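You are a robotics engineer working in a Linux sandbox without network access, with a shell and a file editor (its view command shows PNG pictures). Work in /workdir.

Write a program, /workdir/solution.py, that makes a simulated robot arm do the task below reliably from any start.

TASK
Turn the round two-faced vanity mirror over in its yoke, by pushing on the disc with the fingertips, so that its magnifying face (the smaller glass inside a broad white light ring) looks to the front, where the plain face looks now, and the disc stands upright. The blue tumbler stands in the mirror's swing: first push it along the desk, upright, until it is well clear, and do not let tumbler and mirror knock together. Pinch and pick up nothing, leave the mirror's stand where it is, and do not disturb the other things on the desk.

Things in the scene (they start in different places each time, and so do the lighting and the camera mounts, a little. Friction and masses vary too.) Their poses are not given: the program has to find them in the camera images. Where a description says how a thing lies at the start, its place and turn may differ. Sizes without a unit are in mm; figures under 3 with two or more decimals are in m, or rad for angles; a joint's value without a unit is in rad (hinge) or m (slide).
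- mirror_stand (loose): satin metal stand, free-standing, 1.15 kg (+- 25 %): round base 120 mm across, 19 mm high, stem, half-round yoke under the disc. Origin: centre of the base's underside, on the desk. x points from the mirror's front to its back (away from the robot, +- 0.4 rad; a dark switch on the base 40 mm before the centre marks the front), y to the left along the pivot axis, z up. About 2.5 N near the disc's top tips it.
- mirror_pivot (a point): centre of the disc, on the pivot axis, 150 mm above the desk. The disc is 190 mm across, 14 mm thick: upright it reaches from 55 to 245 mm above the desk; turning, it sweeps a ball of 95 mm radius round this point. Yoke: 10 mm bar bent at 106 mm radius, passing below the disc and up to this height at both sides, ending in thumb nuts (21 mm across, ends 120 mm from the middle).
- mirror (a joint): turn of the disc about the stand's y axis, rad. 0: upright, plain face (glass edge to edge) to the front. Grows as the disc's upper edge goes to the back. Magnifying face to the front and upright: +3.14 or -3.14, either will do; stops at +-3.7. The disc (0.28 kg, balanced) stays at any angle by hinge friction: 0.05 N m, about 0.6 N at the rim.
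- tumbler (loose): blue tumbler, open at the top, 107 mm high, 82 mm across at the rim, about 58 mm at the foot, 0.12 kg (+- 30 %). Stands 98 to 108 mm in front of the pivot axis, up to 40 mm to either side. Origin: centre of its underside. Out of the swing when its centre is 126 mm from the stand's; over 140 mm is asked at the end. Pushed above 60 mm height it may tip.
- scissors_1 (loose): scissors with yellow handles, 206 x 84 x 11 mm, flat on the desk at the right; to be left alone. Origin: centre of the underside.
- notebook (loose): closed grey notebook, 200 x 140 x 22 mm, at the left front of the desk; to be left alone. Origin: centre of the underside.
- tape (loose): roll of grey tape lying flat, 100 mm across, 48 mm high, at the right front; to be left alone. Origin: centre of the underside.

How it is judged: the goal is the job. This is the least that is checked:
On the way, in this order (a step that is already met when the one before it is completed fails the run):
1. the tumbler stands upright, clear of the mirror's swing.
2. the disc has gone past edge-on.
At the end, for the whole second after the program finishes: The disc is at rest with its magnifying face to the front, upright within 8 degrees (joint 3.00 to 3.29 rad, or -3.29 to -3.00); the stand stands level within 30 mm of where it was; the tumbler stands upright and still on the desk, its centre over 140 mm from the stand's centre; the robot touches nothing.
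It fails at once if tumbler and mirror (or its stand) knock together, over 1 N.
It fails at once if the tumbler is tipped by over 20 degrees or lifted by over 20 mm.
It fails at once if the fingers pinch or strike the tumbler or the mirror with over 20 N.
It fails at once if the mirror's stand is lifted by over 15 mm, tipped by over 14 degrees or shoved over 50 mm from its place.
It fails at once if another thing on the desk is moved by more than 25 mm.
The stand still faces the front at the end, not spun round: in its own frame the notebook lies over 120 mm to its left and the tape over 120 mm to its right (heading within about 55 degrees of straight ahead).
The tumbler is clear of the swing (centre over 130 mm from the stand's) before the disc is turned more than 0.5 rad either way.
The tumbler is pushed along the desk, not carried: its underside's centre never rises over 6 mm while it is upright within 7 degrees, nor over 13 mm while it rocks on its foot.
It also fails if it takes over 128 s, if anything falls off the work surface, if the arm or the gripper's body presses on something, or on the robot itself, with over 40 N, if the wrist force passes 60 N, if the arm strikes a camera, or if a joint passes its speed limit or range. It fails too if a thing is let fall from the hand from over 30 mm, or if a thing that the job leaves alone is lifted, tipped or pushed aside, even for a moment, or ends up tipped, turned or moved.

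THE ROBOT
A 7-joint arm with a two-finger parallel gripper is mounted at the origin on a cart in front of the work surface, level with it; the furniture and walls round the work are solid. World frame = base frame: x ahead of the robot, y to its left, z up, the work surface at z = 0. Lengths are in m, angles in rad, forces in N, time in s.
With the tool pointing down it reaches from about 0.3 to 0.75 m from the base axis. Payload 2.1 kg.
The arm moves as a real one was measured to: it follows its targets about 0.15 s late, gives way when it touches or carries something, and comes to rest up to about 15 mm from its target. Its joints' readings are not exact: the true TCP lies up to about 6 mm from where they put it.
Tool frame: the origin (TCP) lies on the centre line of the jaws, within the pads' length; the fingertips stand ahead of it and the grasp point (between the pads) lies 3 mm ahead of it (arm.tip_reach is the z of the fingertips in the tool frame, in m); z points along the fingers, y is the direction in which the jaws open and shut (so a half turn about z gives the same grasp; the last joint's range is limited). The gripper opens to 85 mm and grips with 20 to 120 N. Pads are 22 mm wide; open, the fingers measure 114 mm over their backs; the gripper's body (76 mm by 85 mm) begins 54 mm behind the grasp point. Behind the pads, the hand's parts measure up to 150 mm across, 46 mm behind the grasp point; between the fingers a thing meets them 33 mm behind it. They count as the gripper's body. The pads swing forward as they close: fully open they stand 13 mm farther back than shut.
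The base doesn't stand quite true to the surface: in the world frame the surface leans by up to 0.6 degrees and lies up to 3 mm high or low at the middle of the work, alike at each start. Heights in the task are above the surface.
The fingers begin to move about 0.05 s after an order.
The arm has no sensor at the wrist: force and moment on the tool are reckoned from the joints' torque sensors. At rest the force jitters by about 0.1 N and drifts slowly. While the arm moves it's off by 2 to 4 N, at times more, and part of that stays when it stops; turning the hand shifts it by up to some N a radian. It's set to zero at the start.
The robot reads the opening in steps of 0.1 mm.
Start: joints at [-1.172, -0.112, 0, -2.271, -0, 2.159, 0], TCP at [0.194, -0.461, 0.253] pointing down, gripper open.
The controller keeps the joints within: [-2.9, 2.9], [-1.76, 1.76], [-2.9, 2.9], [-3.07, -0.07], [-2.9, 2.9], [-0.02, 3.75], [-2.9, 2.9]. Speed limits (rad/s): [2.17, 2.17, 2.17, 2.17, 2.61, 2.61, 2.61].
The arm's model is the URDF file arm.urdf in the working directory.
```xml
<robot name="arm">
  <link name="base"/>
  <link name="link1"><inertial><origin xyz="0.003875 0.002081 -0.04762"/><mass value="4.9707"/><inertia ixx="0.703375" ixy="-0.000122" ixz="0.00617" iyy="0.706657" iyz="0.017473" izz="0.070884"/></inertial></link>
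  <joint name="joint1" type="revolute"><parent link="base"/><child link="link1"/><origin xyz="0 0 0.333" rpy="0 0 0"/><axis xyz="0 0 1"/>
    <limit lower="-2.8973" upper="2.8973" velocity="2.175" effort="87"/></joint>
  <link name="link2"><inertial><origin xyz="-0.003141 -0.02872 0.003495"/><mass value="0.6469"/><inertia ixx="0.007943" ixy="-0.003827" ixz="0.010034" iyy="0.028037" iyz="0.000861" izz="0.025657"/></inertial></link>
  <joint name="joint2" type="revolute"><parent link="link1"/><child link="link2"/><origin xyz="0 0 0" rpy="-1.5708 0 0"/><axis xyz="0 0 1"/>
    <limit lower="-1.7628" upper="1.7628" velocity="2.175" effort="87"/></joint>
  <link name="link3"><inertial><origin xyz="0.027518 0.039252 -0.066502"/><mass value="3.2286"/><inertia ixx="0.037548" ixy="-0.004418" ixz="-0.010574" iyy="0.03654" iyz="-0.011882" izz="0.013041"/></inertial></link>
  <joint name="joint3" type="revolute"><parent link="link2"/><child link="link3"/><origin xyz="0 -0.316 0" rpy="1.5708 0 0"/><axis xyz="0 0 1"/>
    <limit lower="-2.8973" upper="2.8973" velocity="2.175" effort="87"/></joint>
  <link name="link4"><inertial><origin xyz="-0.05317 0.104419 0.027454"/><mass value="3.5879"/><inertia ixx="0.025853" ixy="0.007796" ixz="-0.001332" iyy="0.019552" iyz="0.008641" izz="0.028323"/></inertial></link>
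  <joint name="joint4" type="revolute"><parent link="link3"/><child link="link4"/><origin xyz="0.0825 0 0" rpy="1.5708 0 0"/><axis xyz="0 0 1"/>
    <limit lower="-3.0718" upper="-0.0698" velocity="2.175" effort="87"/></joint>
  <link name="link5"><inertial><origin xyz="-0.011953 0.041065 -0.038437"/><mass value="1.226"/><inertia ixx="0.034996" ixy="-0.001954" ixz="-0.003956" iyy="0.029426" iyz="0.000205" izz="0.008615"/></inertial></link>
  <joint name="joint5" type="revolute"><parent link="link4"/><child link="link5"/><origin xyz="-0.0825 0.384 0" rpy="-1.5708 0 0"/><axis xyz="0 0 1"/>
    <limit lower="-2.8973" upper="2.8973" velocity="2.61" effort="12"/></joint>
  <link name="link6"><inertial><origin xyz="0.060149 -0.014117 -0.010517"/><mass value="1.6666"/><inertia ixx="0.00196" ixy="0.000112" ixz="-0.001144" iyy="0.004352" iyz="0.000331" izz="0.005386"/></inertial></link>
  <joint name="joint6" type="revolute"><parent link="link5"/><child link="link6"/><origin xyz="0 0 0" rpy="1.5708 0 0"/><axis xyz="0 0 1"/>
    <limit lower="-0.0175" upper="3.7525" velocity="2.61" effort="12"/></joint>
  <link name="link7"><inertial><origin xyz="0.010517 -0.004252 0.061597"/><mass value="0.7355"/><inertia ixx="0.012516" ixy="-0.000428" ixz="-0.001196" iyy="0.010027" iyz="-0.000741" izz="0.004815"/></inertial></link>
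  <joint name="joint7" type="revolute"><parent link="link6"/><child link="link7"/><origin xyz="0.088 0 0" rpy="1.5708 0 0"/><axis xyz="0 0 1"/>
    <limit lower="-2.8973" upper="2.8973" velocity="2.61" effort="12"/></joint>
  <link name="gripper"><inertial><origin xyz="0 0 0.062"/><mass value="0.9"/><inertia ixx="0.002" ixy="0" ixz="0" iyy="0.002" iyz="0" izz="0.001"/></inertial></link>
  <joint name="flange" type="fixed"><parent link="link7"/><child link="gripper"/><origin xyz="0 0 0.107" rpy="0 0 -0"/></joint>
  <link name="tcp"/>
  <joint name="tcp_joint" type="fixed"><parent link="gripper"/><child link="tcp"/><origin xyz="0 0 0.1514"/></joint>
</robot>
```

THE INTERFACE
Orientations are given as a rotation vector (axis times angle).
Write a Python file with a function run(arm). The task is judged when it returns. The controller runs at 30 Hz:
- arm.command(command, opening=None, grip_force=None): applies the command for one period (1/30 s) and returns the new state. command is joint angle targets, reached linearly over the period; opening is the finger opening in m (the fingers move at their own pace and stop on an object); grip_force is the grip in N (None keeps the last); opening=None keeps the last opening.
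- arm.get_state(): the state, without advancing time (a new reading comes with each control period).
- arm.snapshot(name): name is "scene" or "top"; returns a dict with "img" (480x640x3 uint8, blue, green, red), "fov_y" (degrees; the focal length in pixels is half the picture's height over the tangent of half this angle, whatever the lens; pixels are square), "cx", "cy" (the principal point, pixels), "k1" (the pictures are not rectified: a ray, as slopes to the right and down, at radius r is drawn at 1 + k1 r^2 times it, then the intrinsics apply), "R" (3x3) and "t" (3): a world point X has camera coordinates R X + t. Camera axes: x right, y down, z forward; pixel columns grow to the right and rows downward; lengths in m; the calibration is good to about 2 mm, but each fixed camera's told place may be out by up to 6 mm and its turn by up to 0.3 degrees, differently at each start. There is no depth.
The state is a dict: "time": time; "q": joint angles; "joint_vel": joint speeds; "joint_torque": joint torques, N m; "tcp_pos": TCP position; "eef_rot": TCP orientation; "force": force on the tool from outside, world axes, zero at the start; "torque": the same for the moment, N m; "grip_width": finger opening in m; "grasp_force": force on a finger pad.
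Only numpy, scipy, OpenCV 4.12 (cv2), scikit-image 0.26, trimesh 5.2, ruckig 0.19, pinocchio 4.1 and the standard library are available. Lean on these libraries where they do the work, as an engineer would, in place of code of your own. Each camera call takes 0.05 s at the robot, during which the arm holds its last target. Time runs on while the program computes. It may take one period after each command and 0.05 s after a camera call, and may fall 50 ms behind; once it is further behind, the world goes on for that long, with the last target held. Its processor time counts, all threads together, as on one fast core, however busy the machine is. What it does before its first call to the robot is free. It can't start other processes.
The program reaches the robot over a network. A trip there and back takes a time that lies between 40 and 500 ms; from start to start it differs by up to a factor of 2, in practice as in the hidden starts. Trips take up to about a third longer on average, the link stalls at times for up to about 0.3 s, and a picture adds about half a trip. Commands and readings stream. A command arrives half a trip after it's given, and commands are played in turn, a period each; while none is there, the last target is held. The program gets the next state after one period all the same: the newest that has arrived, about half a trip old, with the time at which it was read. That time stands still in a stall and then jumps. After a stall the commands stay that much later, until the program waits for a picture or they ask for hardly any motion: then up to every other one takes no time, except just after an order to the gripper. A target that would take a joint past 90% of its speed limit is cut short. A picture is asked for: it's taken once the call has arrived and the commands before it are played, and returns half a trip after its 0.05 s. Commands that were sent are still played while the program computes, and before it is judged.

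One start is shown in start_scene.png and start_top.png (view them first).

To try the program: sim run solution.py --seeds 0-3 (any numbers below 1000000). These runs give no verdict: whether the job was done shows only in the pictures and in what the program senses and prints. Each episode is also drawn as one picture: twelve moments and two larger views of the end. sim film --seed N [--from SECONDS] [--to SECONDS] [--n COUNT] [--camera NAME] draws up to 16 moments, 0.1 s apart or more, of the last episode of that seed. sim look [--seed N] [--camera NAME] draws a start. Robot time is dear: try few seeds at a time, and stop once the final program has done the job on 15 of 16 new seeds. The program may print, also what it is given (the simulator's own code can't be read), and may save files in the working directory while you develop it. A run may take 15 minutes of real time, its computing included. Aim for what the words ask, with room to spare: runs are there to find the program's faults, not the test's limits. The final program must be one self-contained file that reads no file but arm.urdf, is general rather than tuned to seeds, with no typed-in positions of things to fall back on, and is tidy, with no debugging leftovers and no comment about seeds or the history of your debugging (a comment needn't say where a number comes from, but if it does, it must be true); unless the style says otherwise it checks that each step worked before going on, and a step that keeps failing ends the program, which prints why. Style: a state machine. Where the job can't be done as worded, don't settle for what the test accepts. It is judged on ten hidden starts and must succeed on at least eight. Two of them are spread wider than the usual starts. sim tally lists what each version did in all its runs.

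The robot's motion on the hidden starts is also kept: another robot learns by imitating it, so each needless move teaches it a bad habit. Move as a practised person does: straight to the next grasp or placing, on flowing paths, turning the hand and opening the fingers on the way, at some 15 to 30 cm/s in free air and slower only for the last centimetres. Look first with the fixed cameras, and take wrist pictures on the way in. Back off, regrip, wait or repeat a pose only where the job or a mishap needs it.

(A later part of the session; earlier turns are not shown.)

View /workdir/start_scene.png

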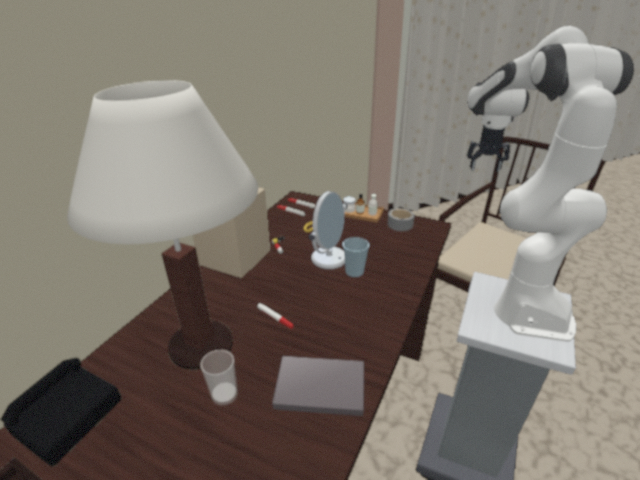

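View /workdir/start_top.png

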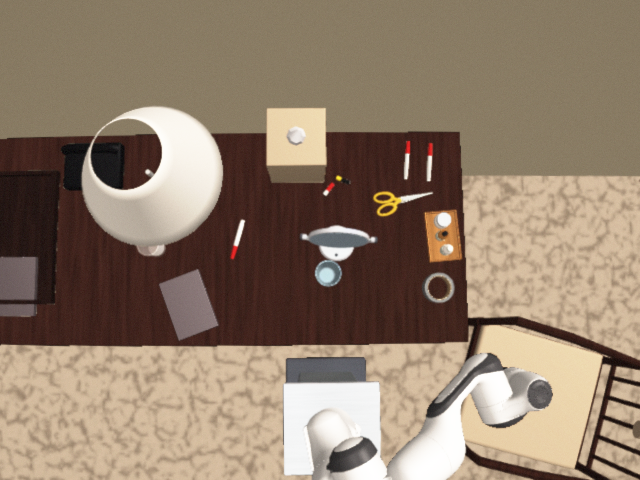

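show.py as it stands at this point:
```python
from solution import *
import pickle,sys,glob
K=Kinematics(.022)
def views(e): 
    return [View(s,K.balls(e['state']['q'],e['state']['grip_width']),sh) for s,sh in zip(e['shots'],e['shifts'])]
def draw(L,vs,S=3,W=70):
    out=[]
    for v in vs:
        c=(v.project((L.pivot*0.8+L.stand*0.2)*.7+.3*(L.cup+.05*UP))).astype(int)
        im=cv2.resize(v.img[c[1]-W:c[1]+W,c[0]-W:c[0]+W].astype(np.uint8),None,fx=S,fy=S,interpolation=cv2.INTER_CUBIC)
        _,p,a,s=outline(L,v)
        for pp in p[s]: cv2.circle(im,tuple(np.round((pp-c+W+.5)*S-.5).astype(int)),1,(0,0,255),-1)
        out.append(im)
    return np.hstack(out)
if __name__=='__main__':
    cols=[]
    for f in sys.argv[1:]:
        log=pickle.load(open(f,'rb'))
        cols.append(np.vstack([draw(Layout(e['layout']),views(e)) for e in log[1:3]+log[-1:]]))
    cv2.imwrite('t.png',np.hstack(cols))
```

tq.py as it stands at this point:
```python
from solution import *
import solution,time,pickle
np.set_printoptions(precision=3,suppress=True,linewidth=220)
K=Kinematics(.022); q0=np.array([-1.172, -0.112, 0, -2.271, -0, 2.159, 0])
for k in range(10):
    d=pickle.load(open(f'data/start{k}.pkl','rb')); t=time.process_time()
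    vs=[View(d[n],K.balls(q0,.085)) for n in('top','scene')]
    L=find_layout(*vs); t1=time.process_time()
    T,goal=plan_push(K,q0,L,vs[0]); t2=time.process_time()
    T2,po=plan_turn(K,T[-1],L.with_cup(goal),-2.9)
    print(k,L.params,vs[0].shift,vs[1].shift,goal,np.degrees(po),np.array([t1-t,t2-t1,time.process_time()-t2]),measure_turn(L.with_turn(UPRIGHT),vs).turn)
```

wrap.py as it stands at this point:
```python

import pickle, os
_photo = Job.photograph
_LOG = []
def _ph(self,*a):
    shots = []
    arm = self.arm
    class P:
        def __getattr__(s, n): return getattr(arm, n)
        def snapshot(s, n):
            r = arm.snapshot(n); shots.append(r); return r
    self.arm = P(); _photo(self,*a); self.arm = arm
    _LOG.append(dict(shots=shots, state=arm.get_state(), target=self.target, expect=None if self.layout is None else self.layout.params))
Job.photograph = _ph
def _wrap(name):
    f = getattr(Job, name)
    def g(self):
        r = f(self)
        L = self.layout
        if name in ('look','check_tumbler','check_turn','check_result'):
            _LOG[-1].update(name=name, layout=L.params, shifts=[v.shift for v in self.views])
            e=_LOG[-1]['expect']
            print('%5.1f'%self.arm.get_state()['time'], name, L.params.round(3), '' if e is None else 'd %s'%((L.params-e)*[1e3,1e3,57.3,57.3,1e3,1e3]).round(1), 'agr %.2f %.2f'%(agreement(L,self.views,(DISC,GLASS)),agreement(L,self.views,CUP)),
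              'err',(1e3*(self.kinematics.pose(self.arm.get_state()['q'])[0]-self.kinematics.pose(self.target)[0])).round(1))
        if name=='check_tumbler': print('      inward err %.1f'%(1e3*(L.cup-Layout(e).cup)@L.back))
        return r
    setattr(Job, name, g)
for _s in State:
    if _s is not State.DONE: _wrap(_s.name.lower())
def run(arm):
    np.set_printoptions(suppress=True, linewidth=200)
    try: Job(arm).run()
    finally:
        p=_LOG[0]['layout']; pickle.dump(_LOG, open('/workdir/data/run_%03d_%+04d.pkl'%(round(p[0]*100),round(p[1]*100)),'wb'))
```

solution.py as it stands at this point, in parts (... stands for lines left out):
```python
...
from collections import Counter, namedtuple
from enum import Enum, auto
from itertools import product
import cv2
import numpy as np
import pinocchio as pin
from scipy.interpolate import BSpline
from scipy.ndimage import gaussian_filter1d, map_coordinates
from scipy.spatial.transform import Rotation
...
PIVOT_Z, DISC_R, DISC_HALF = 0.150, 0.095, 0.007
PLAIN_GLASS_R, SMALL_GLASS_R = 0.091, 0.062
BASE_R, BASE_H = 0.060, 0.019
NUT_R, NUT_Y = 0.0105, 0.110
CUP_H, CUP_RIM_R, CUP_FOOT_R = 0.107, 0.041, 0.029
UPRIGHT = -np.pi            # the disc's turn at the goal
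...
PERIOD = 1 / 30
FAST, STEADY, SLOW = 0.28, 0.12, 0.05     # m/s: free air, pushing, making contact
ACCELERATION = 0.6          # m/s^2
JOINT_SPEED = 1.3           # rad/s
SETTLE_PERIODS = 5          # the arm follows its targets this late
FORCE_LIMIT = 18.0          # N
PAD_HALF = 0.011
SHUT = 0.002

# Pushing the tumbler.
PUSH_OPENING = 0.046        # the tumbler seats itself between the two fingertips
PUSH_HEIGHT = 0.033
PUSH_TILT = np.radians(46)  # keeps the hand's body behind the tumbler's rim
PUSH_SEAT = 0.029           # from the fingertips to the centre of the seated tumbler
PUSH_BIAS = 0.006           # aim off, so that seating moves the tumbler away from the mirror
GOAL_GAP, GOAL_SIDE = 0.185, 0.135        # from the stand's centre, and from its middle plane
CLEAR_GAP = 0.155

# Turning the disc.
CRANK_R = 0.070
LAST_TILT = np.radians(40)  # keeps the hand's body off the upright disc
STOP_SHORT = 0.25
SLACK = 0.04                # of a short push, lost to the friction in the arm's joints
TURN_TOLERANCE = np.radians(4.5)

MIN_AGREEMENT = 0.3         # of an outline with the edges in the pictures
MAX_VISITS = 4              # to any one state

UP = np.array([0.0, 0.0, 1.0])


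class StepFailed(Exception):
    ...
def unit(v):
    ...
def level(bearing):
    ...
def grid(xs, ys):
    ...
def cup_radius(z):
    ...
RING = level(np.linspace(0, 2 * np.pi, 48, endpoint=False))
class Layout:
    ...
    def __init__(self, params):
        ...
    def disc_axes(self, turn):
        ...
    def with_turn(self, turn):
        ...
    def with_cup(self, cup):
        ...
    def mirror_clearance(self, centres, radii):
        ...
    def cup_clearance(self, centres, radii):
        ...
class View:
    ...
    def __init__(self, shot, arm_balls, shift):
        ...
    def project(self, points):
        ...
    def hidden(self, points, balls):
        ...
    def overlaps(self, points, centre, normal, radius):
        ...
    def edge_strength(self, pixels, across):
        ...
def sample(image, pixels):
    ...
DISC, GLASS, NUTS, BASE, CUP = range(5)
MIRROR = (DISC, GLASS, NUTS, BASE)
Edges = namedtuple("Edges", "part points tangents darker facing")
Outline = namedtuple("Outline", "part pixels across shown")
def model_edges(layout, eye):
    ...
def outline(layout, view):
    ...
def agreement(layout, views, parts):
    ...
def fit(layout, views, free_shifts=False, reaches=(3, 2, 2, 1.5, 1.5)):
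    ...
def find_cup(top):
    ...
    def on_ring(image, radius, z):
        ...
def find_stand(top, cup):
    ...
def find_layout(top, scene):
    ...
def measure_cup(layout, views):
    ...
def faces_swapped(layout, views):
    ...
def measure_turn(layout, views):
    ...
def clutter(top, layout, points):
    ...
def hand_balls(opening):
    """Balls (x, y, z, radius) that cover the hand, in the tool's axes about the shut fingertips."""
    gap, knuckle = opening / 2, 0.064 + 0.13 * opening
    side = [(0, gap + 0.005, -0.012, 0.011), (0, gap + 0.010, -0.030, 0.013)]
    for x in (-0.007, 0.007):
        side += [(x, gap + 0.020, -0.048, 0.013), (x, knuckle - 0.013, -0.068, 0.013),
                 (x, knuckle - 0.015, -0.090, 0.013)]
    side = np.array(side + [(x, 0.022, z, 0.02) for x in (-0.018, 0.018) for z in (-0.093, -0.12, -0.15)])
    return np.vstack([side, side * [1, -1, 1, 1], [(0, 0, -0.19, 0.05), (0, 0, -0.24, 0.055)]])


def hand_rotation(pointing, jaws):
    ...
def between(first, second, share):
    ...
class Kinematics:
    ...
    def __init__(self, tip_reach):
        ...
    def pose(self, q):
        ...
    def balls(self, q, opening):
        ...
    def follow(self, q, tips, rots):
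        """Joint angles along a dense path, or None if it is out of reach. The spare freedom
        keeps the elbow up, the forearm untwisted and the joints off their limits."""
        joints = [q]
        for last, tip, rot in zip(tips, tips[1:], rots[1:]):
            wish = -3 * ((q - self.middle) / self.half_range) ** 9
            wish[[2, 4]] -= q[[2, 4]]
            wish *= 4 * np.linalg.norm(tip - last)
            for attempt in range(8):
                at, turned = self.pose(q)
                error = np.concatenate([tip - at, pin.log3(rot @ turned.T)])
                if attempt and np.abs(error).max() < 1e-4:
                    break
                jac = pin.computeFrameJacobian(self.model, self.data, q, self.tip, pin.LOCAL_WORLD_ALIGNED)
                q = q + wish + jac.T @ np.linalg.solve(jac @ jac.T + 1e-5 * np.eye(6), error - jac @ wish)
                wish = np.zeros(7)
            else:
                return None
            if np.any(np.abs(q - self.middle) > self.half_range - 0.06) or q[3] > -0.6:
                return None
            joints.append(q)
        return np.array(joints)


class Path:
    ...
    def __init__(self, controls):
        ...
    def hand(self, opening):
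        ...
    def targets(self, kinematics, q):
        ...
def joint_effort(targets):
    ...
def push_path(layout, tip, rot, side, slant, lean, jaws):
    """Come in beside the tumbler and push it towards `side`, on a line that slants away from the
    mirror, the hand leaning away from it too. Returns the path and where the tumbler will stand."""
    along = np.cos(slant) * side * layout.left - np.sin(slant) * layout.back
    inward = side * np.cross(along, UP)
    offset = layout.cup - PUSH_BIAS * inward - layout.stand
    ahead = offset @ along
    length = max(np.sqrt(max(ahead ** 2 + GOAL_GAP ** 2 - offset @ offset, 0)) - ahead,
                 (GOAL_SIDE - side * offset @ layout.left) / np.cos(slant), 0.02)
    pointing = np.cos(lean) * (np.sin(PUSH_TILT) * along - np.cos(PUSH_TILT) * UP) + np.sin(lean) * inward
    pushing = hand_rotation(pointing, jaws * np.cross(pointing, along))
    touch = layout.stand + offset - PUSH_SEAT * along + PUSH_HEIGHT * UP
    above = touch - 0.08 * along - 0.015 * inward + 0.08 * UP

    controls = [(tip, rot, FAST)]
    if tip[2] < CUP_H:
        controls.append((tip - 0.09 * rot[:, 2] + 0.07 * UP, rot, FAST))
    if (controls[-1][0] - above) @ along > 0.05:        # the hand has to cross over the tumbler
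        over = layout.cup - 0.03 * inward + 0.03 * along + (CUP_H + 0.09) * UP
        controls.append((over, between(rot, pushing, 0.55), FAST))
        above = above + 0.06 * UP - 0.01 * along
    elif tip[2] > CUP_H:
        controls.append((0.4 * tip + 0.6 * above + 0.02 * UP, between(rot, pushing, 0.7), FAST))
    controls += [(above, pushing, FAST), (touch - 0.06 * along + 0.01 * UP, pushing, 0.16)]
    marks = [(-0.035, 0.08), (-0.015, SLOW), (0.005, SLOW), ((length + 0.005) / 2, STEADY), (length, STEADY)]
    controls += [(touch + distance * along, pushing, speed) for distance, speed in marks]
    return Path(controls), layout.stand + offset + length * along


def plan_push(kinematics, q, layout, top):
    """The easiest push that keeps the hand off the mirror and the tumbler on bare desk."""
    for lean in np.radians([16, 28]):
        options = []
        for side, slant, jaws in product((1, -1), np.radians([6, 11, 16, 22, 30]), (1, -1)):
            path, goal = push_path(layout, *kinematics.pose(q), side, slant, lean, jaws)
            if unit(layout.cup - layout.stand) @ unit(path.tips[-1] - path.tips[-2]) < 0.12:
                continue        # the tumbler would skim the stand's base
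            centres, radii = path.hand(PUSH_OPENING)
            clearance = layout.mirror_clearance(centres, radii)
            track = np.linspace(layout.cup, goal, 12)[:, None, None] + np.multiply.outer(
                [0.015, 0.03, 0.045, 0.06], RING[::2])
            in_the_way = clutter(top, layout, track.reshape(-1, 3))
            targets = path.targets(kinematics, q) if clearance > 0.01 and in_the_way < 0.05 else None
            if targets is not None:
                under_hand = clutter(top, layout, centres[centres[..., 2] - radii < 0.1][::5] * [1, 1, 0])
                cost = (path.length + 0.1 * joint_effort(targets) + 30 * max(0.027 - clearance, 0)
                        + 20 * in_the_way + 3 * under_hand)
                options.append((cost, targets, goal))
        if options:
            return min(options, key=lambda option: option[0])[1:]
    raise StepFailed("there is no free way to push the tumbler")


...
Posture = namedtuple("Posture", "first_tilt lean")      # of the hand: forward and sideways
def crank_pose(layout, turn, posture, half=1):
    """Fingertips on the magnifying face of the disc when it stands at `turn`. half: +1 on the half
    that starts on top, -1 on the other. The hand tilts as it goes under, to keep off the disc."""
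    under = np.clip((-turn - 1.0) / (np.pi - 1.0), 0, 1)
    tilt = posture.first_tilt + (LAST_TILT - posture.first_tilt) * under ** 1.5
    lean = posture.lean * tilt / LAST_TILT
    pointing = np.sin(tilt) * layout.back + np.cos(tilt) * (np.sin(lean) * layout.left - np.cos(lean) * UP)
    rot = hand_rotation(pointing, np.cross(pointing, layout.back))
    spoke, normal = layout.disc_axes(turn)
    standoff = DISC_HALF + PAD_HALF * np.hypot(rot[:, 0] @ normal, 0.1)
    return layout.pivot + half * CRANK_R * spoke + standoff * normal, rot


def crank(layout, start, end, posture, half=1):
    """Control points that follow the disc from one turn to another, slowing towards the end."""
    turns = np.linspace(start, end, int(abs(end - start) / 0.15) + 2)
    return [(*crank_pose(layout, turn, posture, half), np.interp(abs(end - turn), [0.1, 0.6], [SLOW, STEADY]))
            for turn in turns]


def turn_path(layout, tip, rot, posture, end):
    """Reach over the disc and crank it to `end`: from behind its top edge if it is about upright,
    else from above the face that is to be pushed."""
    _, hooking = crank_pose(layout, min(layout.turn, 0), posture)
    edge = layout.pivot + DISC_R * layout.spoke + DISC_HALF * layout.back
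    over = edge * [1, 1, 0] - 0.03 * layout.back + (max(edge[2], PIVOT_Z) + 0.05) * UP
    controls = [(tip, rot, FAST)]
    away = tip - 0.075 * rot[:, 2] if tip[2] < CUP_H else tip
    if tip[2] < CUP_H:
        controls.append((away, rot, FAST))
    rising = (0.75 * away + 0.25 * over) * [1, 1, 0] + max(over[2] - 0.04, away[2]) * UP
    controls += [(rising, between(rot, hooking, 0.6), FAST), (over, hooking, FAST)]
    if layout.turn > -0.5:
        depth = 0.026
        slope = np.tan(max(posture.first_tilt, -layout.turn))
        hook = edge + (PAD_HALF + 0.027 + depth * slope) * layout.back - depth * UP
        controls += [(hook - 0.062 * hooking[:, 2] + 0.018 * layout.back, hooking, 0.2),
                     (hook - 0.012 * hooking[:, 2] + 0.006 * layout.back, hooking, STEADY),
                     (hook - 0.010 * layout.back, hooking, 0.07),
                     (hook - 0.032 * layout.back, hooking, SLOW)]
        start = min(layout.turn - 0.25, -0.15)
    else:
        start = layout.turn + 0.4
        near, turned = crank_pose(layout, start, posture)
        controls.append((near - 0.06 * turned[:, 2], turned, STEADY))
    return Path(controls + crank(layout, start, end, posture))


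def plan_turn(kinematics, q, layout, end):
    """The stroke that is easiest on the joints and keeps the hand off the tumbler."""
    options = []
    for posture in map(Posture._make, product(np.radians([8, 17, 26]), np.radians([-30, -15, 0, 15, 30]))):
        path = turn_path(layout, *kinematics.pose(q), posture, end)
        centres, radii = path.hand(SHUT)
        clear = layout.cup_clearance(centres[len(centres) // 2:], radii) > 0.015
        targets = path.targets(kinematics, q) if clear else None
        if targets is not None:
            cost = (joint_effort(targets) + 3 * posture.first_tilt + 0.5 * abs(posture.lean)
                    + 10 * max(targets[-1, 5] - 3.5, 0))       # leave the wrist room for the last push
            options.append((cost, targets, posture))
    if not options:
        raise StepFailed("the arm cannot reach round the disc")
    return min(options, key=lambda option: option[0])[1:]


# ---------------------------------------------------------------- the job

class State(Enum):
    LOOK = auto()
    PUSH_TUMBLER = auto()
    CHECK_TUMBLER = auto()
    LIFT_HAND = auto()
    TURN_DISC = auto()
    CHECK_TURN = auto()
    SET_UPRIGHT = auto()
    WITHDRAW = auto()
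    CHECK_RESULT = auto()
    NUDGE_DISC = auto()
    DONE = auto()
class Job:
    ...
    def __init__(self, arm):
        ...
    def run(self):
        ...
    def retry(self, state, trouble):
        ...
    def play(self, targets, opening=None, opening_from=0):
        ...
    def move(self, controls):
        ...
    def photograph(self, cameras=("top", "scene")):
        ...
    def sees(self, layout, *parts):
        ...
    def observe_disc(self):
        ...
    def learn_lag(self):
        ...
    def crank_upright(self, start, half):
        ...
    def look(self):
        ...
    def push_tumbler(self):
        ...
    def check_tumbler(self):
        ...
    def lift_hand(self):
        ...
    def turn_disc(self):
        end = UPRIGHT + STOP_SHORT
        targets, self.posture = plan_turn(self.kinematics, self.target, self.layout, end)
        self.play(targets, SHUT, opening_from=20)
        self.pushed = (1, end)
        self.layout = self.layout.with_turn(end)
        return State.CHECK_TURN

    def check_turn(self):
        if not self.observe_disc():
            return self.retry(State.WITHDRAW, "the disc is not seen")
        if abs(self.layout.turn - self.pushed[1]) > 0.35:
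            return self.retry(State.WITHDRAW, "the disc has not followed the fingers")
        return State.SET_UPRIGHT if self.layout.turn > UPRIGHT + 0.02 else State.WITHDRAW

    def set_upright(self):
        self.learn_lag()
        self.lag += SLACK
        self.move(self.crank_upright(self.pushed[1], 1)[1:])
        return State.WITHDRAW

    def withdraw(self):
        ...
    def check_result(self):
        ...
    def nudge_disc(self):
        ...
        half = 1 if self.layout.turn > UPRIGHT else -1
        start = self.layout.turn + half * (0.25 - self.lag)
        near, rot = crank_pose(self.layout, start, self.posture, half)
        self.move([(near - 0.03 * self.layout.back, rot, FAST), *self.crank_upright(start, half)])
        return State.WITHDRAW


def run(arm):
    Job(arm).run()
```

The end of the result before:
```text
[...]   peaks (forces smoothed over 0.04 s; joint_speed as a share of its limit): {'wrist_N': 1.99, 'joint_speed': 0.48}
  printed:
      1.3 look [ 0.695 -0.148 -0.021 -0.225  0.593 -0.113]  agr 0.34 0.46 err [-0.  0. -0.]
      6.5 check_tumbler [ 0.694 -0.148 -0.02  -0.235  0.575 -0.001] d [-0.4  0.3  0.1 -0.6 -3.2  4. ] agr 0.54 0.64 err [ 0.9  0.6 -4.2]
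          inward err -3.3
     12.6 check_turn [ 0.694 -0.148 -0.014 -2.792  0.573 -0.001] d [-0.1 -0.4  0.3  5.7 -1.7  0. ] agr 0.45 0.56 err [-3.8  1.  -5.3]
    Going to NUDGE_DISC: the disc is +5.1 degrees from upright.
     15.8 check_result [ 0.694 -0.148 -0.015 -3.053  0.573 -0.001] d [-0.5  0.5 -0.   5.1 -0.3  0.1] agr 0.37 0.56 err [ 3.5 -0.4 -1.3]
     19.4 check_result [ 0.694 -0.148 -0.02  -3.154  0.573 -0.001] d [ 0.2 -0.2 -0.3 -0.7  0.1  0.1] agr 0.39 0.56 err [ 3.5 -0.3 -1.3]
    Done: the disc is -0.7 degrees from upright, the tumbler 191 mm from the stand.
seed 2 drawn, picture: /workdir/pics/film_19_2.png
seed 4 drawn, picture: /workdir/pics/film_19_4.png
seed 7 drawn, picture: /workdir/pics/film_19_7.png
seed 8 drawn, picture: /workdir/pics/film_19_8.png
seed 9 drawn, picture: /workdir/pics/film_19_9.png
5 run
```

```bash
cd /workdir; python - <<'E'
from show import *
O=[]
for f in ['data/run_062_-001.pkl','data/run_056_+023.pkl']:
    e=pickle.load(open(f,'rb'))[1]; row=[]
    tip,rot=K.pose(e['state']['q']); b=hand_balls(.046); C=tip+b[:,:3]@rot.T
    for v in views(e):
        c=v.project(tip-.04*rot[:,2]).astype(int);W=45;S=8
        im=cv2.resize((np.sqrt(v.img[c[1]-W:c[1]+W,c[0]-W:c[0]+W]/255)*255).astype(np.uint8),None,fx=S,fy=S,interpolation=cv2.INTER_CUBIC)
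        for p,r in zip(C[:-2],b[:,3]):
            cv2.circle(im,tuple(np.round((v.project(p)-c+W+.5)*S).astype(int)),int(S*r*v.focal/np.linalg.norm(p-v.eye)),(0,255,0),1)
        row.append(im)
    O.append(np.hstack(row))
cv2.imwrite('t.png',np.vstack(O))
E
```

View /workdir/t.png

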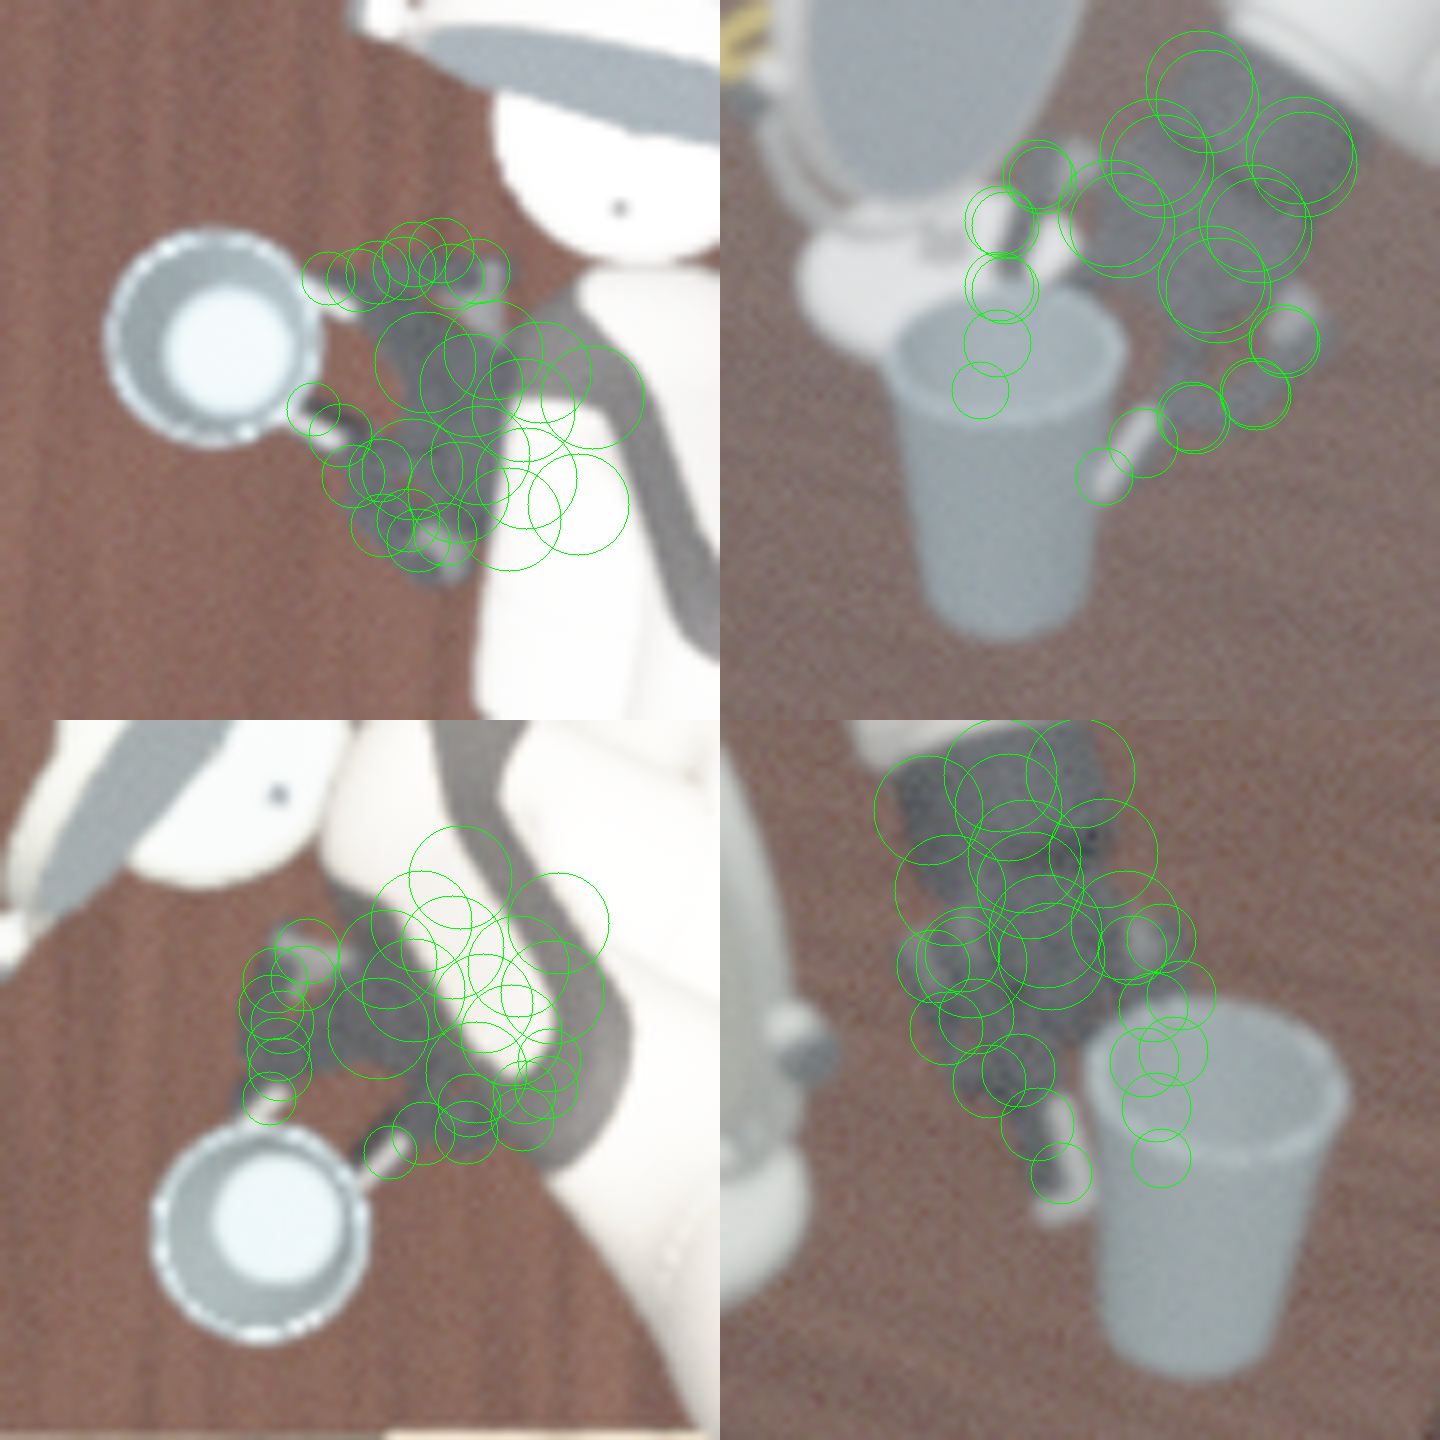

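```bash
cd /workdir; python - <<'E'
s=open('solution.py').read()
def rep(a,b):
    global s
    assert s.count(a)==1,a
    s=s.replace(a,b)
rep("PUSH_BIAS = 0.006           # aim off, so that seating moves the tumbler away from the mirror\n","")
rep("layout.cup - PUSH_BIAS * inward - layout.stand","layout.cup - layout.stand")
rep("PUSH_OPENING = 0.046","PUSH_OPENING = 0.050")
rep("PUSH_SEAT = 0.029","PUSH_SEAT = 0.032")
rep("(x, knuckle - 0.013, -0.068, 0.013)","(x, knuckle - 0.018, -0.072, 0.013)")
rep("(x, knuckle - 0.015, -0.090, 0.013)","(x, knuckle - 0.013, -0.097, 0.013)")
rep("np.radians([16, 28])","np.radians([17, 28])")
rep("MIN_AGREEMENT = 0.3 ","MIN_AGREEMENT = 0.24")
rep("GOAL_GAP, GOAL_SIDE = 0.185, 0.135","GOAL_GAP, GOAL_SIDE = 0.185, 0.135")
rep("mirror, the hand leaning away from it too. Returns the path and where the tumbler will stand.\"\"\"","mirror. The hand leans away from the mirror too, which also seats the tumbler a little away\n    from it. Returns the path and where the tumbler will stand.\"\"\"")
open('solution.py','w').write(s)
w=open('wrap.py').read()
w=w.replace("def run(arm):","""class Rec:
    def __init__(s,a): s.a=a; s.log=[]
    def __getattr__(s,n): return getattr(s.a,n)
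    def command(s,q,*a):
        st=s.a.command(q,*a); s.log.append((q,st)); return st
def run(arm):
    arm=Rec(arm)""").replace("p=_LOG[0]['layout'];","p=_LOG[0]['layout']; _LOG[0]['traj']=arm.log;")
open('wrap.py','w').write(w)
E
cat > tq.py <<'E'
from solution import *
import solution,time
np.set_printoptions(precision=2,suppress=True,linewidth=220)
solution.clutter=lambda *a:0
K=Kinematics(.022); q0=np.array([-1.172, -0.112, 0, -2.271, -0, 2.159, 0])
rng=np.random.default_rng(1)
def balls(T,op):
    b=hand_balls(op); P=[K.pose(q) for q in T]
    return np.array([p+b[:,:3]@R.T for p,R in P]),b[:,3],np.array([p for p,R in P])
class Fake:
    tip_reach=.022
    def __init__(s): s.q=[q0]
    def get_state(s): return dict(q=s.q[-1],force=np.zeros(3))
    def command(s,q,*a): s.q.append(q); return s.get_state()
R=[]
for i in range(150):
    r=rng.uniform(.48,.76); az=rng.uniform(-.35,.42); rel=rng.uniform(-.75,.75); h=az+rel
    st=r*level(az); y0=rng.uniform(-.04,.04); cup=st-rng.uniform(.098,.108)*level(h)+y0*level(h+np.pi/2)
    L=Layout([*st[:2],h,rng.uniform(-.3,.3),*cup[:2]]); tag=np.array([r,az,rel,y0,L.turn])
    a=Fake(); J=Job(a); J.layout=L; J.views=[None]
    try:
        s='push';J.push_tumbler(); T=np.array(a.q); a.q=a.q[-1:]
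        c,rad,tips=balls(T,PUSH_OPENING)
        n=np.argmax((np.linalg.norm((tips-L.cup)[:,:2],axis=1)<.055)&(tips[:,2]<.05))
        o=[L.mirror_clearance(c,rad),L.cup_clearance(c[:n],rad),(c[...,2]-rad).min()]; L2=J.layout
        s='turn';J.turn_disc(); T2=np.array(a.q)
        c,rad,tips=balls(T2,0.0); n=np.argmax((tips-L.pivot)@L.back)
        o+=[L2.mirror_clearance(c[:n],rad),L2.cup_clearance(c[15:],rad)]
        J.layout=J.layout.with_turn(-2.7); s='trim'; J.set_upright(); s='wd'; J.withdraw()
        J.layout=J.layout.with_turn(-3.3); s='nudge-'; J.nudge_disc(); s='wd2'; J.withdraw()
        J.layout=J.layout.with_turn(-3.0); s='nudge+'; J.nudge_disc(); s='wd3'; J.withdraw()
        A=np.vstack([T,a.q]); 
        R.append([*(1e3*np.array(o)),joint_effort(T),joint_effort(T2),np.abs(np.diff(A,axis=0)).max()*30,A[:,3].min()])
        if o[0]<.016 or R[-1][6]>7: print(tag,np.array(R[-1]))
        for t in (0.1,-.45,-1.,-2.):
            s='redo%.1f'%t; J.layout=J.layout.with_turn(t); L3=J.layout; q=J.target; a.q=[q]; J.turn_disc(); J.target=q
            c,rad,tips=balls(a.q,0.0)
            if i<3: print(t,np.array([1e3*L3.mirror_clearance(x,rad) for x in c[::4]]).round())
    except StepFailed as e: print(tag,s,e)
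R=np.array(R);print(len(R),R.min(0),np.median(R,0),R.max(0),sep='\n')
E
OMP_NUM_THREADS=1 python tq.py
```

```text
0.1 [ 66.  66.  65.  64.  61.  56.  46.  41.  37.  35.  32.  31.  24.  12.   2.  -2.  -7. -13. -12.  -5.  11.  25.  38.  48.  55.  58.  58.  55.  49.  40.  31.  23.  18.  15.  14.  14.]
-0.45 [ 36.  36.  35.  38.  31.  21.  27.  36.  35.  30.  28.  28.  15.   4.  -4.  -5. -13. -11.  -4.   9.  18.  27.  33.  32.  34.  35.  35.  33.  31.  30.  30.  30.]
-1.0 [  4.   3.  -1.   1.  -4.  16.  35.  45.  50.  49.  43.  36.  27.  15.  -1. -11. -13.  -5.  -6.   3.  -8. -12.  -8.  -7.  -9.  -9.  -9.]
-2.0 [  8.  10.  17.  36.  60.  77.  81.  73.  57.  41.  26.  10.  -6. -11. -13. -13. -13. -13. -13. -13.]
0.1 [ 66.  66.  66.  65.  62.  56.  47.  43.  39.  37.  34.  32.  27.  15.   6.   1.  -7. -10. -11.  -3.  12.  27.  39.  49.  55.  59.  59.  55.  48.  39.  31.  23.  17.  15.  14.  14.]
-0.45 [ 43.  43.  42.  42.  34.  21.  29.  38.  38.  32.  31.  30.  19.   8.   1.  -4. -11. -11.  -3.  11.  20.  30.  33.  33.  34.  36.  35.  33.  31.  30.  30.  30.]
-1.0 [ 10.   9.   4.   3.  -4.  16.  36.  48.  56.  58.  53.  43.  32.  19.   4. -11. -13.  -9.  -8.  -2. -12. -16. -11. -11. -14. -14. -14.]
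-2.0 [ 10.  11.  19.  36.  60.  78.  83.  76.  61.  45.  29.  14.  -2. -11. -13. -13. -13. -13. -13. -13.]
0.1 [ 66.  66.  65.  64.  61.  56.  46.  41.  37.  35.  32.  31.  24.  12.   2.  -2.  -7. -13. -12.  -5.  11.  25.  38.  48.  55.  58.  58.  55.  49.  40.  31.  23.  18.  15.  14.  14.]
-0.45 [ 36.  36.  35.  38.  31.  21.  27.  36.  35.  30.  29.  28.  15.   4.  -4.  -5. -13. -11.  -4.   9.  18.  27.  33.  32.  34.  35.  35.  33.  31.  30.  30.  30.]
-1.0 [  4.   3.  -1.   1.  -4.  16.  35.  45.  50.  49.  43.  36.  27.  15.  -1. -11. -13.  -5.  -6.   3.  -8. -12.  -8.  -7.  -9.  -9.  -9.]
-2.0 [  8.  10.  17.  36.  60.  77.  81.  73.  57.  41.  26.  10.  -6. -11. -13. -13. -13. -13. -13. -13.]
[ 0.64  0.3   0.34 -0.01 -0.08] wd2 the move is out of the arm's reach
[ 0.54 -0.16 -0.01  0.    0.02] trim the move is out of the arm's reach
[ 0.73  0.35  0.61 -0.03 -0.03] turn the arm cannot reach round the disc
[ 0.6   0.18 -0.26  0.01 -0.22] trim the move is out of the arm's reach
[ 0.72  0.36  0.65  0.01 -0.28] [27.79 23.34 17.88 39.61 19.68  5.86  8.09  1.33 -2.76]
[ 0.61 -0.12  0.12 -0.01  0.01] nudge+ the move is out of the arm's reach
[ 0.7   0.34  0.72 -0.01 -0.23] turn the arm cannot reach round the disc
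[ 0.66  0.28  0.65 -0.03  0.17] [27.94 23.2  17.88 38.42 19.61  4.98  8.96  1.35 -2.76]
[ 0.71  0.22  0.71 -0.04 -0.13] turn the arm cannot reach round the disc
[ 0.49 -0.27  0.03 -0.02  0.14] nudge+ the move is out of the arm's reach
[ 0.61  0.18 -0.24  0.03 -0.12] trim the move is out of the arm's reach
[ 0.71  0.37  0.69 -0.01  0.08] turn the arm cannot reach round the disc
140
[17.09 18.65 11.12 22.9  18.69  1.82  3.03  1.05 -2.92]
[26.13 22.76 17.88 38.39 19.28  2.82  4.35  1.3  -2.59]
[29.48 23.69 17.89 40.14 19.8   5.86  8.96  1.48 -2.27]
```

```bash
cd /workdir; sed -e 's/^            else:\n                return None/X/' solution.py > soldbg.py; python - <<'E'
s=open('/workdir/solution.py').read()
s=s.replace("            else:\n                return None","            else:\n                self.why=('conv',q,len(joints),len(tips)); return None").replace("q[3] > -0.6:\n                return None","q[3] > -0.6:\n                self.why=('lim',q,len(joints),len(tips)); return None")
open('/workdir/soldbg.py','w').write(s)
t=open('/workdir/tq.py').read().replace('solution','soldbg').replace("print(tag,s,e)","print(tag,s,J.target,J.kinematics.why,J.posture and np.degrees(J.posture))").replace("if i<3","if 0")
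open('/workdir/tqd.py','w').write(t)
E
OMP_NUM_THREADS=1 python tqd.py
```

```text
[ 0.64  0.3   0.34 -0.01 -0.08] wd2 [-0.72  0.47  1.33 -2.1   1.79  3.65 -2.35] ('lim', array([-0.83,  0.48,  1.43, -2.1 ,  1.88,  3.69, -2.46]), 5, 20) [  8. -15.]
[ 0.54 -0.16 -0.01  0.    0.02] trim [-0.37  0.16  0.25 -2.83  0.13  3.59 -0.1 ] ('lim', array([-0.37,  0.23,  0.24, -2.81,  0.12,  3.7 , -0.11]), 3, 10) [8. 0.]
[ 0.73  0.35  0.61 -0.03 -0.03] turn [ 1.1   1.12 -0.81 -1.73  2.14  3.19  2.72] ('lim', array([ 0.44,  0.65,  0.01, -1.66,  2.16,  3.7 ,  2.35]), 26, 181) None
[ 0.6   0.18 -0.26  0.01 -0.22] trim [-0.19  0.29  0.4  -2.65  0.17  3.56  0.13] ('lim', array([-0.18,  0.37,  0.39, -2.63,  0.15,  3.7 ,  0.14]), 4, 10) [ 8. 15.]
[ 0.72  0.36  0.65  0.01 -0.28] [27.79 23.34 17.88 39.61 19.68  5.86  8.09  1.33 -2.76]
[ 0.61 -0.12  0.12 -0.01  0.01] nudge+ [-0.62 -0.31  0.47 -2.49  0.4   2.62 -0.44] ('lim', array([-1.08,  0.67,  1.12, -2.47,  0.84,  3.71, -1.2 ]), 54, 55) [8. 0.]
[ 0.7   0.34  0.72 -0.01 -0.23] turn [ 1.21  1.17 -0.93 -1.84  2.25  3.07  2.68] ('lim', array([ 0.36,  0.57,  0.07, -1.73,  2.2 ,  3.7 ,  2.29]), 29, 173) None
[ 0.66  0.28  0.65 -0.03  0.17] [27.94 23.2  17.88 38.42 19.61  4.98  8.96  1.35 -2.76]
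[ 0.71  0.22  0.71 -0.04 -0.13] turn [ 1.02  1.14 -0.86 -1.77  2.19  3.13  2.7 ] ('lim', array([ 0.28,  0.62,  0.04, -1.69,  2.17,  3.7 ,  2.31]), 27, 176) None
[ 0.49 -0.27  0.03 -0.02  0.14] nudge+ [-0.22 -0.69  0.08 -2.83 -0.5   2.51  0.37] ('lim', array([-1.72, -1.1 ,  1.68, -2.85, -0.71,  3.71,  1.15]), 54, 55) [  8. -30.]
[ 0.61  0.18 -0.24  0.03 -0.12] trim [-0.2   0.32  0.41 -2.6   0.17  3.54  0.1 ] ('lim', array([-0.19,  0.43,  0.39, -2.56,  0.13,  3.7 ,  0.12]), 6, 10) [ 8. 15.]
[ 0.71  0.37  0.69 -0.01  0.08] turn [ 1.22  1.15 -0.9  -1.82  2.22  3.11  2.7 ] ('lim', array([ 0.44,  0.59,  0.02, -1.72,  2.2 ,  3.7 ,  2.32]), 28, 185) None
140
[17.09 18.65 11.12 22.9  18.69  1.82  3.03  1.05 -2.92]
[26.13 22.76 17.88 38.39 19.28  2.82  4.35  1.3  -2.59]
[29.48 23.69 17.89 40.14 19.8   5.86  8.96  1.48 -2.27]
```

```bash
cd /workdir; python - <<'E'
s=open('solution.py').read()
def rep(a,b):
    global s
    assert s.count(a)==1,a
    s=s.replace(a,b)
rep("under = np.clip((-turn - 1.0) / (np.pi - 1.0), 0, 1)","under = np.interp(turn, [UPRIGHT + STOP_SHORT, -1.0], [1, 0])")
rep("LAST_TILT = np.radians(40)","LAST_TILT = np.radians(38)")
rep('''    """The easiest push that keeps the hand off the mirror and the tumbler on bare desk."""''','''    """The easiest push that keeps the hand off the mirror and the tumbler on bare desk, and from
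    whose end the arm can go on to the disc."""''')
rep('''        if options:
            return min(options, key=lambda option: option[0])[1:]
    raise StepFailed("there is no free way to push the tumbler")''','''        for _, targets, goal in sorted(options, key=lambda option: option[0]):
            if any(turn_options(kinematics, targets[-1], layout.with_cup(goal))):
                return targets, goal
    raise StepFailed("there is no free way to push the tumbler")''')
a=s.index("def plan_turn"); b=s.index("# ---------------------------------------------------------------- the job")
s=s[:a]+'''def turn_options(kinematics, q, layout):
    """The strokes (cost, targets, posture) that the arm can follow with the hand off the tumbler."""
    for posture in map(Posture._make, product(np.radians([8, 17, 26]), np.radians([0, -15, 15, -30, 30]))):
        path = turn_path(layout, *kinematics.pose(q), posture)
        centres, radii = path.hand(SHUT)
        clear = layout.cup_clearance(centres[len(centres) // 2:], radii) > 0.015
        targets = path.targets(kinematics, q) if clear else None
        if targets is not None and targets[-1, 5] < 3.62:      # the wrist needs room for the last push
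            cost = joint_effort(targets) + 3 * posture.first_tilt + 0.5 * abs(posture.lean)
            yield cost, targets, posture


def plan_turn(kinematics, q, layout):
    """The stroke that is easiest on the joints."""
    best = min(turn_options(kinematics, q, layout), key=lambda option: option[0], default=None)
    if best is None:
        raise StepFailed("the arm cannot reach round the disc")
    return best[1:]


'''+s[b:]
rep("def turn_path(layout, tip, rot, posture, end):","def turn_path(layout, tip, rot, posture):")
rep('''crank it to `end`: from behind its top edge if it is about upright,
    else from''','''crank it nearly over: from behind its top edge if it is about
    upright, else from''')
rep("crank(layout, start, end, posture))","crank(layout, start, NEARLY_OVER, posture))")
rep("STOP_SHORT = 0.25\n","NEARLY_OVER = UPRIGHT + 0.25              # where the stroke stops for a look\n")
rep("[UPRIGHT + STOP_SHORT, -1.0]","[NEARLY_OVER, -1.0]")
rep("        end = UPRIGHT + STOP_SHORT\n","")
rep("self.layout, end)\n        self.play","self.layout)\n        self.play")
rep("(1, end)\n        self.layout = self.layout.with_turn(end)","(1, NEARLY_OVER)\n        self.layout = self.layout.with_turn(NEARLY_OVER)")
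rep("abs(self.layout.turn - self.pushed[1])","abs(self.layout.turn - NEARLY_OVER)")
rep("self.crank_upright(self.pushed[1], 1)","self.crank_upright(NEARLY_OVER, 1)")
open('solution.py','w').write(s)
s=s.replace("            else:\n                return None","            else:\n                self.why=('conv',q,len(joints),len(tips)); return None").replace("q[3] > -0.6:\n                return None","q[3] > -0.6:\n                self.why=('lim',q,len(joints),len(tips)); return None")
open('/workdir/soldbg.py','w').write(s)
E
sed -i 's/range(150)/range(300)/' tqd.py; OMP_NUM_THREADS=1 python tqd.py
```

```text
[ 0.72  0.36  0.65  0.01 -0.28] [27.79 23.34 17.88 39.57 19.68  5.86  8.37  1.33 -2.76]
[ 0.7   0.34  0.72 -0.01 -0.23] push [-1.17 -0.11  0.   -2.27  0.    2.16  0.  ] ('lim', array([-0.03,  0.05,  0.26, -2.28,  2.91,  3.15,  0.58]), 179, 285) None
[ 0.66  0.28  0.65 -0.03  0.17] [27.94 23.2  17.88 39.58 19.61  4.98  9.23  1.34 -2.76]
[ 0.71  0.37  0.69 -0.01  0.08] push [-1.17 -0.11  0.   -2.27  0.    2.16  0.  ] ('lim', array([-1.92, -1.13,  2.04, -2.29, -0.33,  3.69,  2.28]), 6, 191) None
[ 0.76  0.05  0.63  0.02 -0.17] [11.11 21.78 17.88 32.63 19.64  3.51  3.97  1.3  -2.44]
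[ 0.73  0.16  0.62 -0.01 -0.08] [14.82 23.66 17.88 37.98 19.15  3.56  5.11  1.3  -2.49]
[ 0.71  0.38  0.49 -0.    0.14] [29.2  23.11 17.88 38.27 19.6   5.23  7.62  1.31 -2.79]
[0.7  0.39 0.64 0.02 0.16] [14.78 22.39 17.88 38.6  20.09  5.34  7.37  1.31 -2.82]
[ 0.57  0.02 -0.45 -0.02  0.26] [15.89 22.13 17.89 39.69 19.75  2.4   5.19  1.3  -2.6 ]
[ 0.73  0.34  0.73 -0.01  0.3 ] push [-1.17 -0.11  0.   -2.27  0.    2.16  0.  ] ('lim', array([ 0.21,  0.11,  0.05, -2.2 ,  2.85,  3.17,  0.67]), 184, 288) None
[ 0.64  0.22  0.67 -0.02  0.15] [25.3  21.69 17.88 33.99 19.73  4.81  7.09  1.35 -2.77]
[ 0.58  0.03 -0.27 -0.03  0.1 ] [15.94 22.9  17.88 38.27 19.74  2.16  5.04  1.3  -2.57]
[0.65 0.1  0.74 0.01 0.26] [14.87 23.45 17.89 38.84 19.22  3.56  5.42  1.3  -2.57]
297
[11.11 18.65 11.11 21.88 15.36  1.78  3.09  0.83 -2.99]
[26.04 22.76 17.88 38.05 19.29  2.79  4.33  1.3  -2.58]
[33.73 23.7  17.89 40.19 20.09  5.86  9.23  1.74 -2.27]
```

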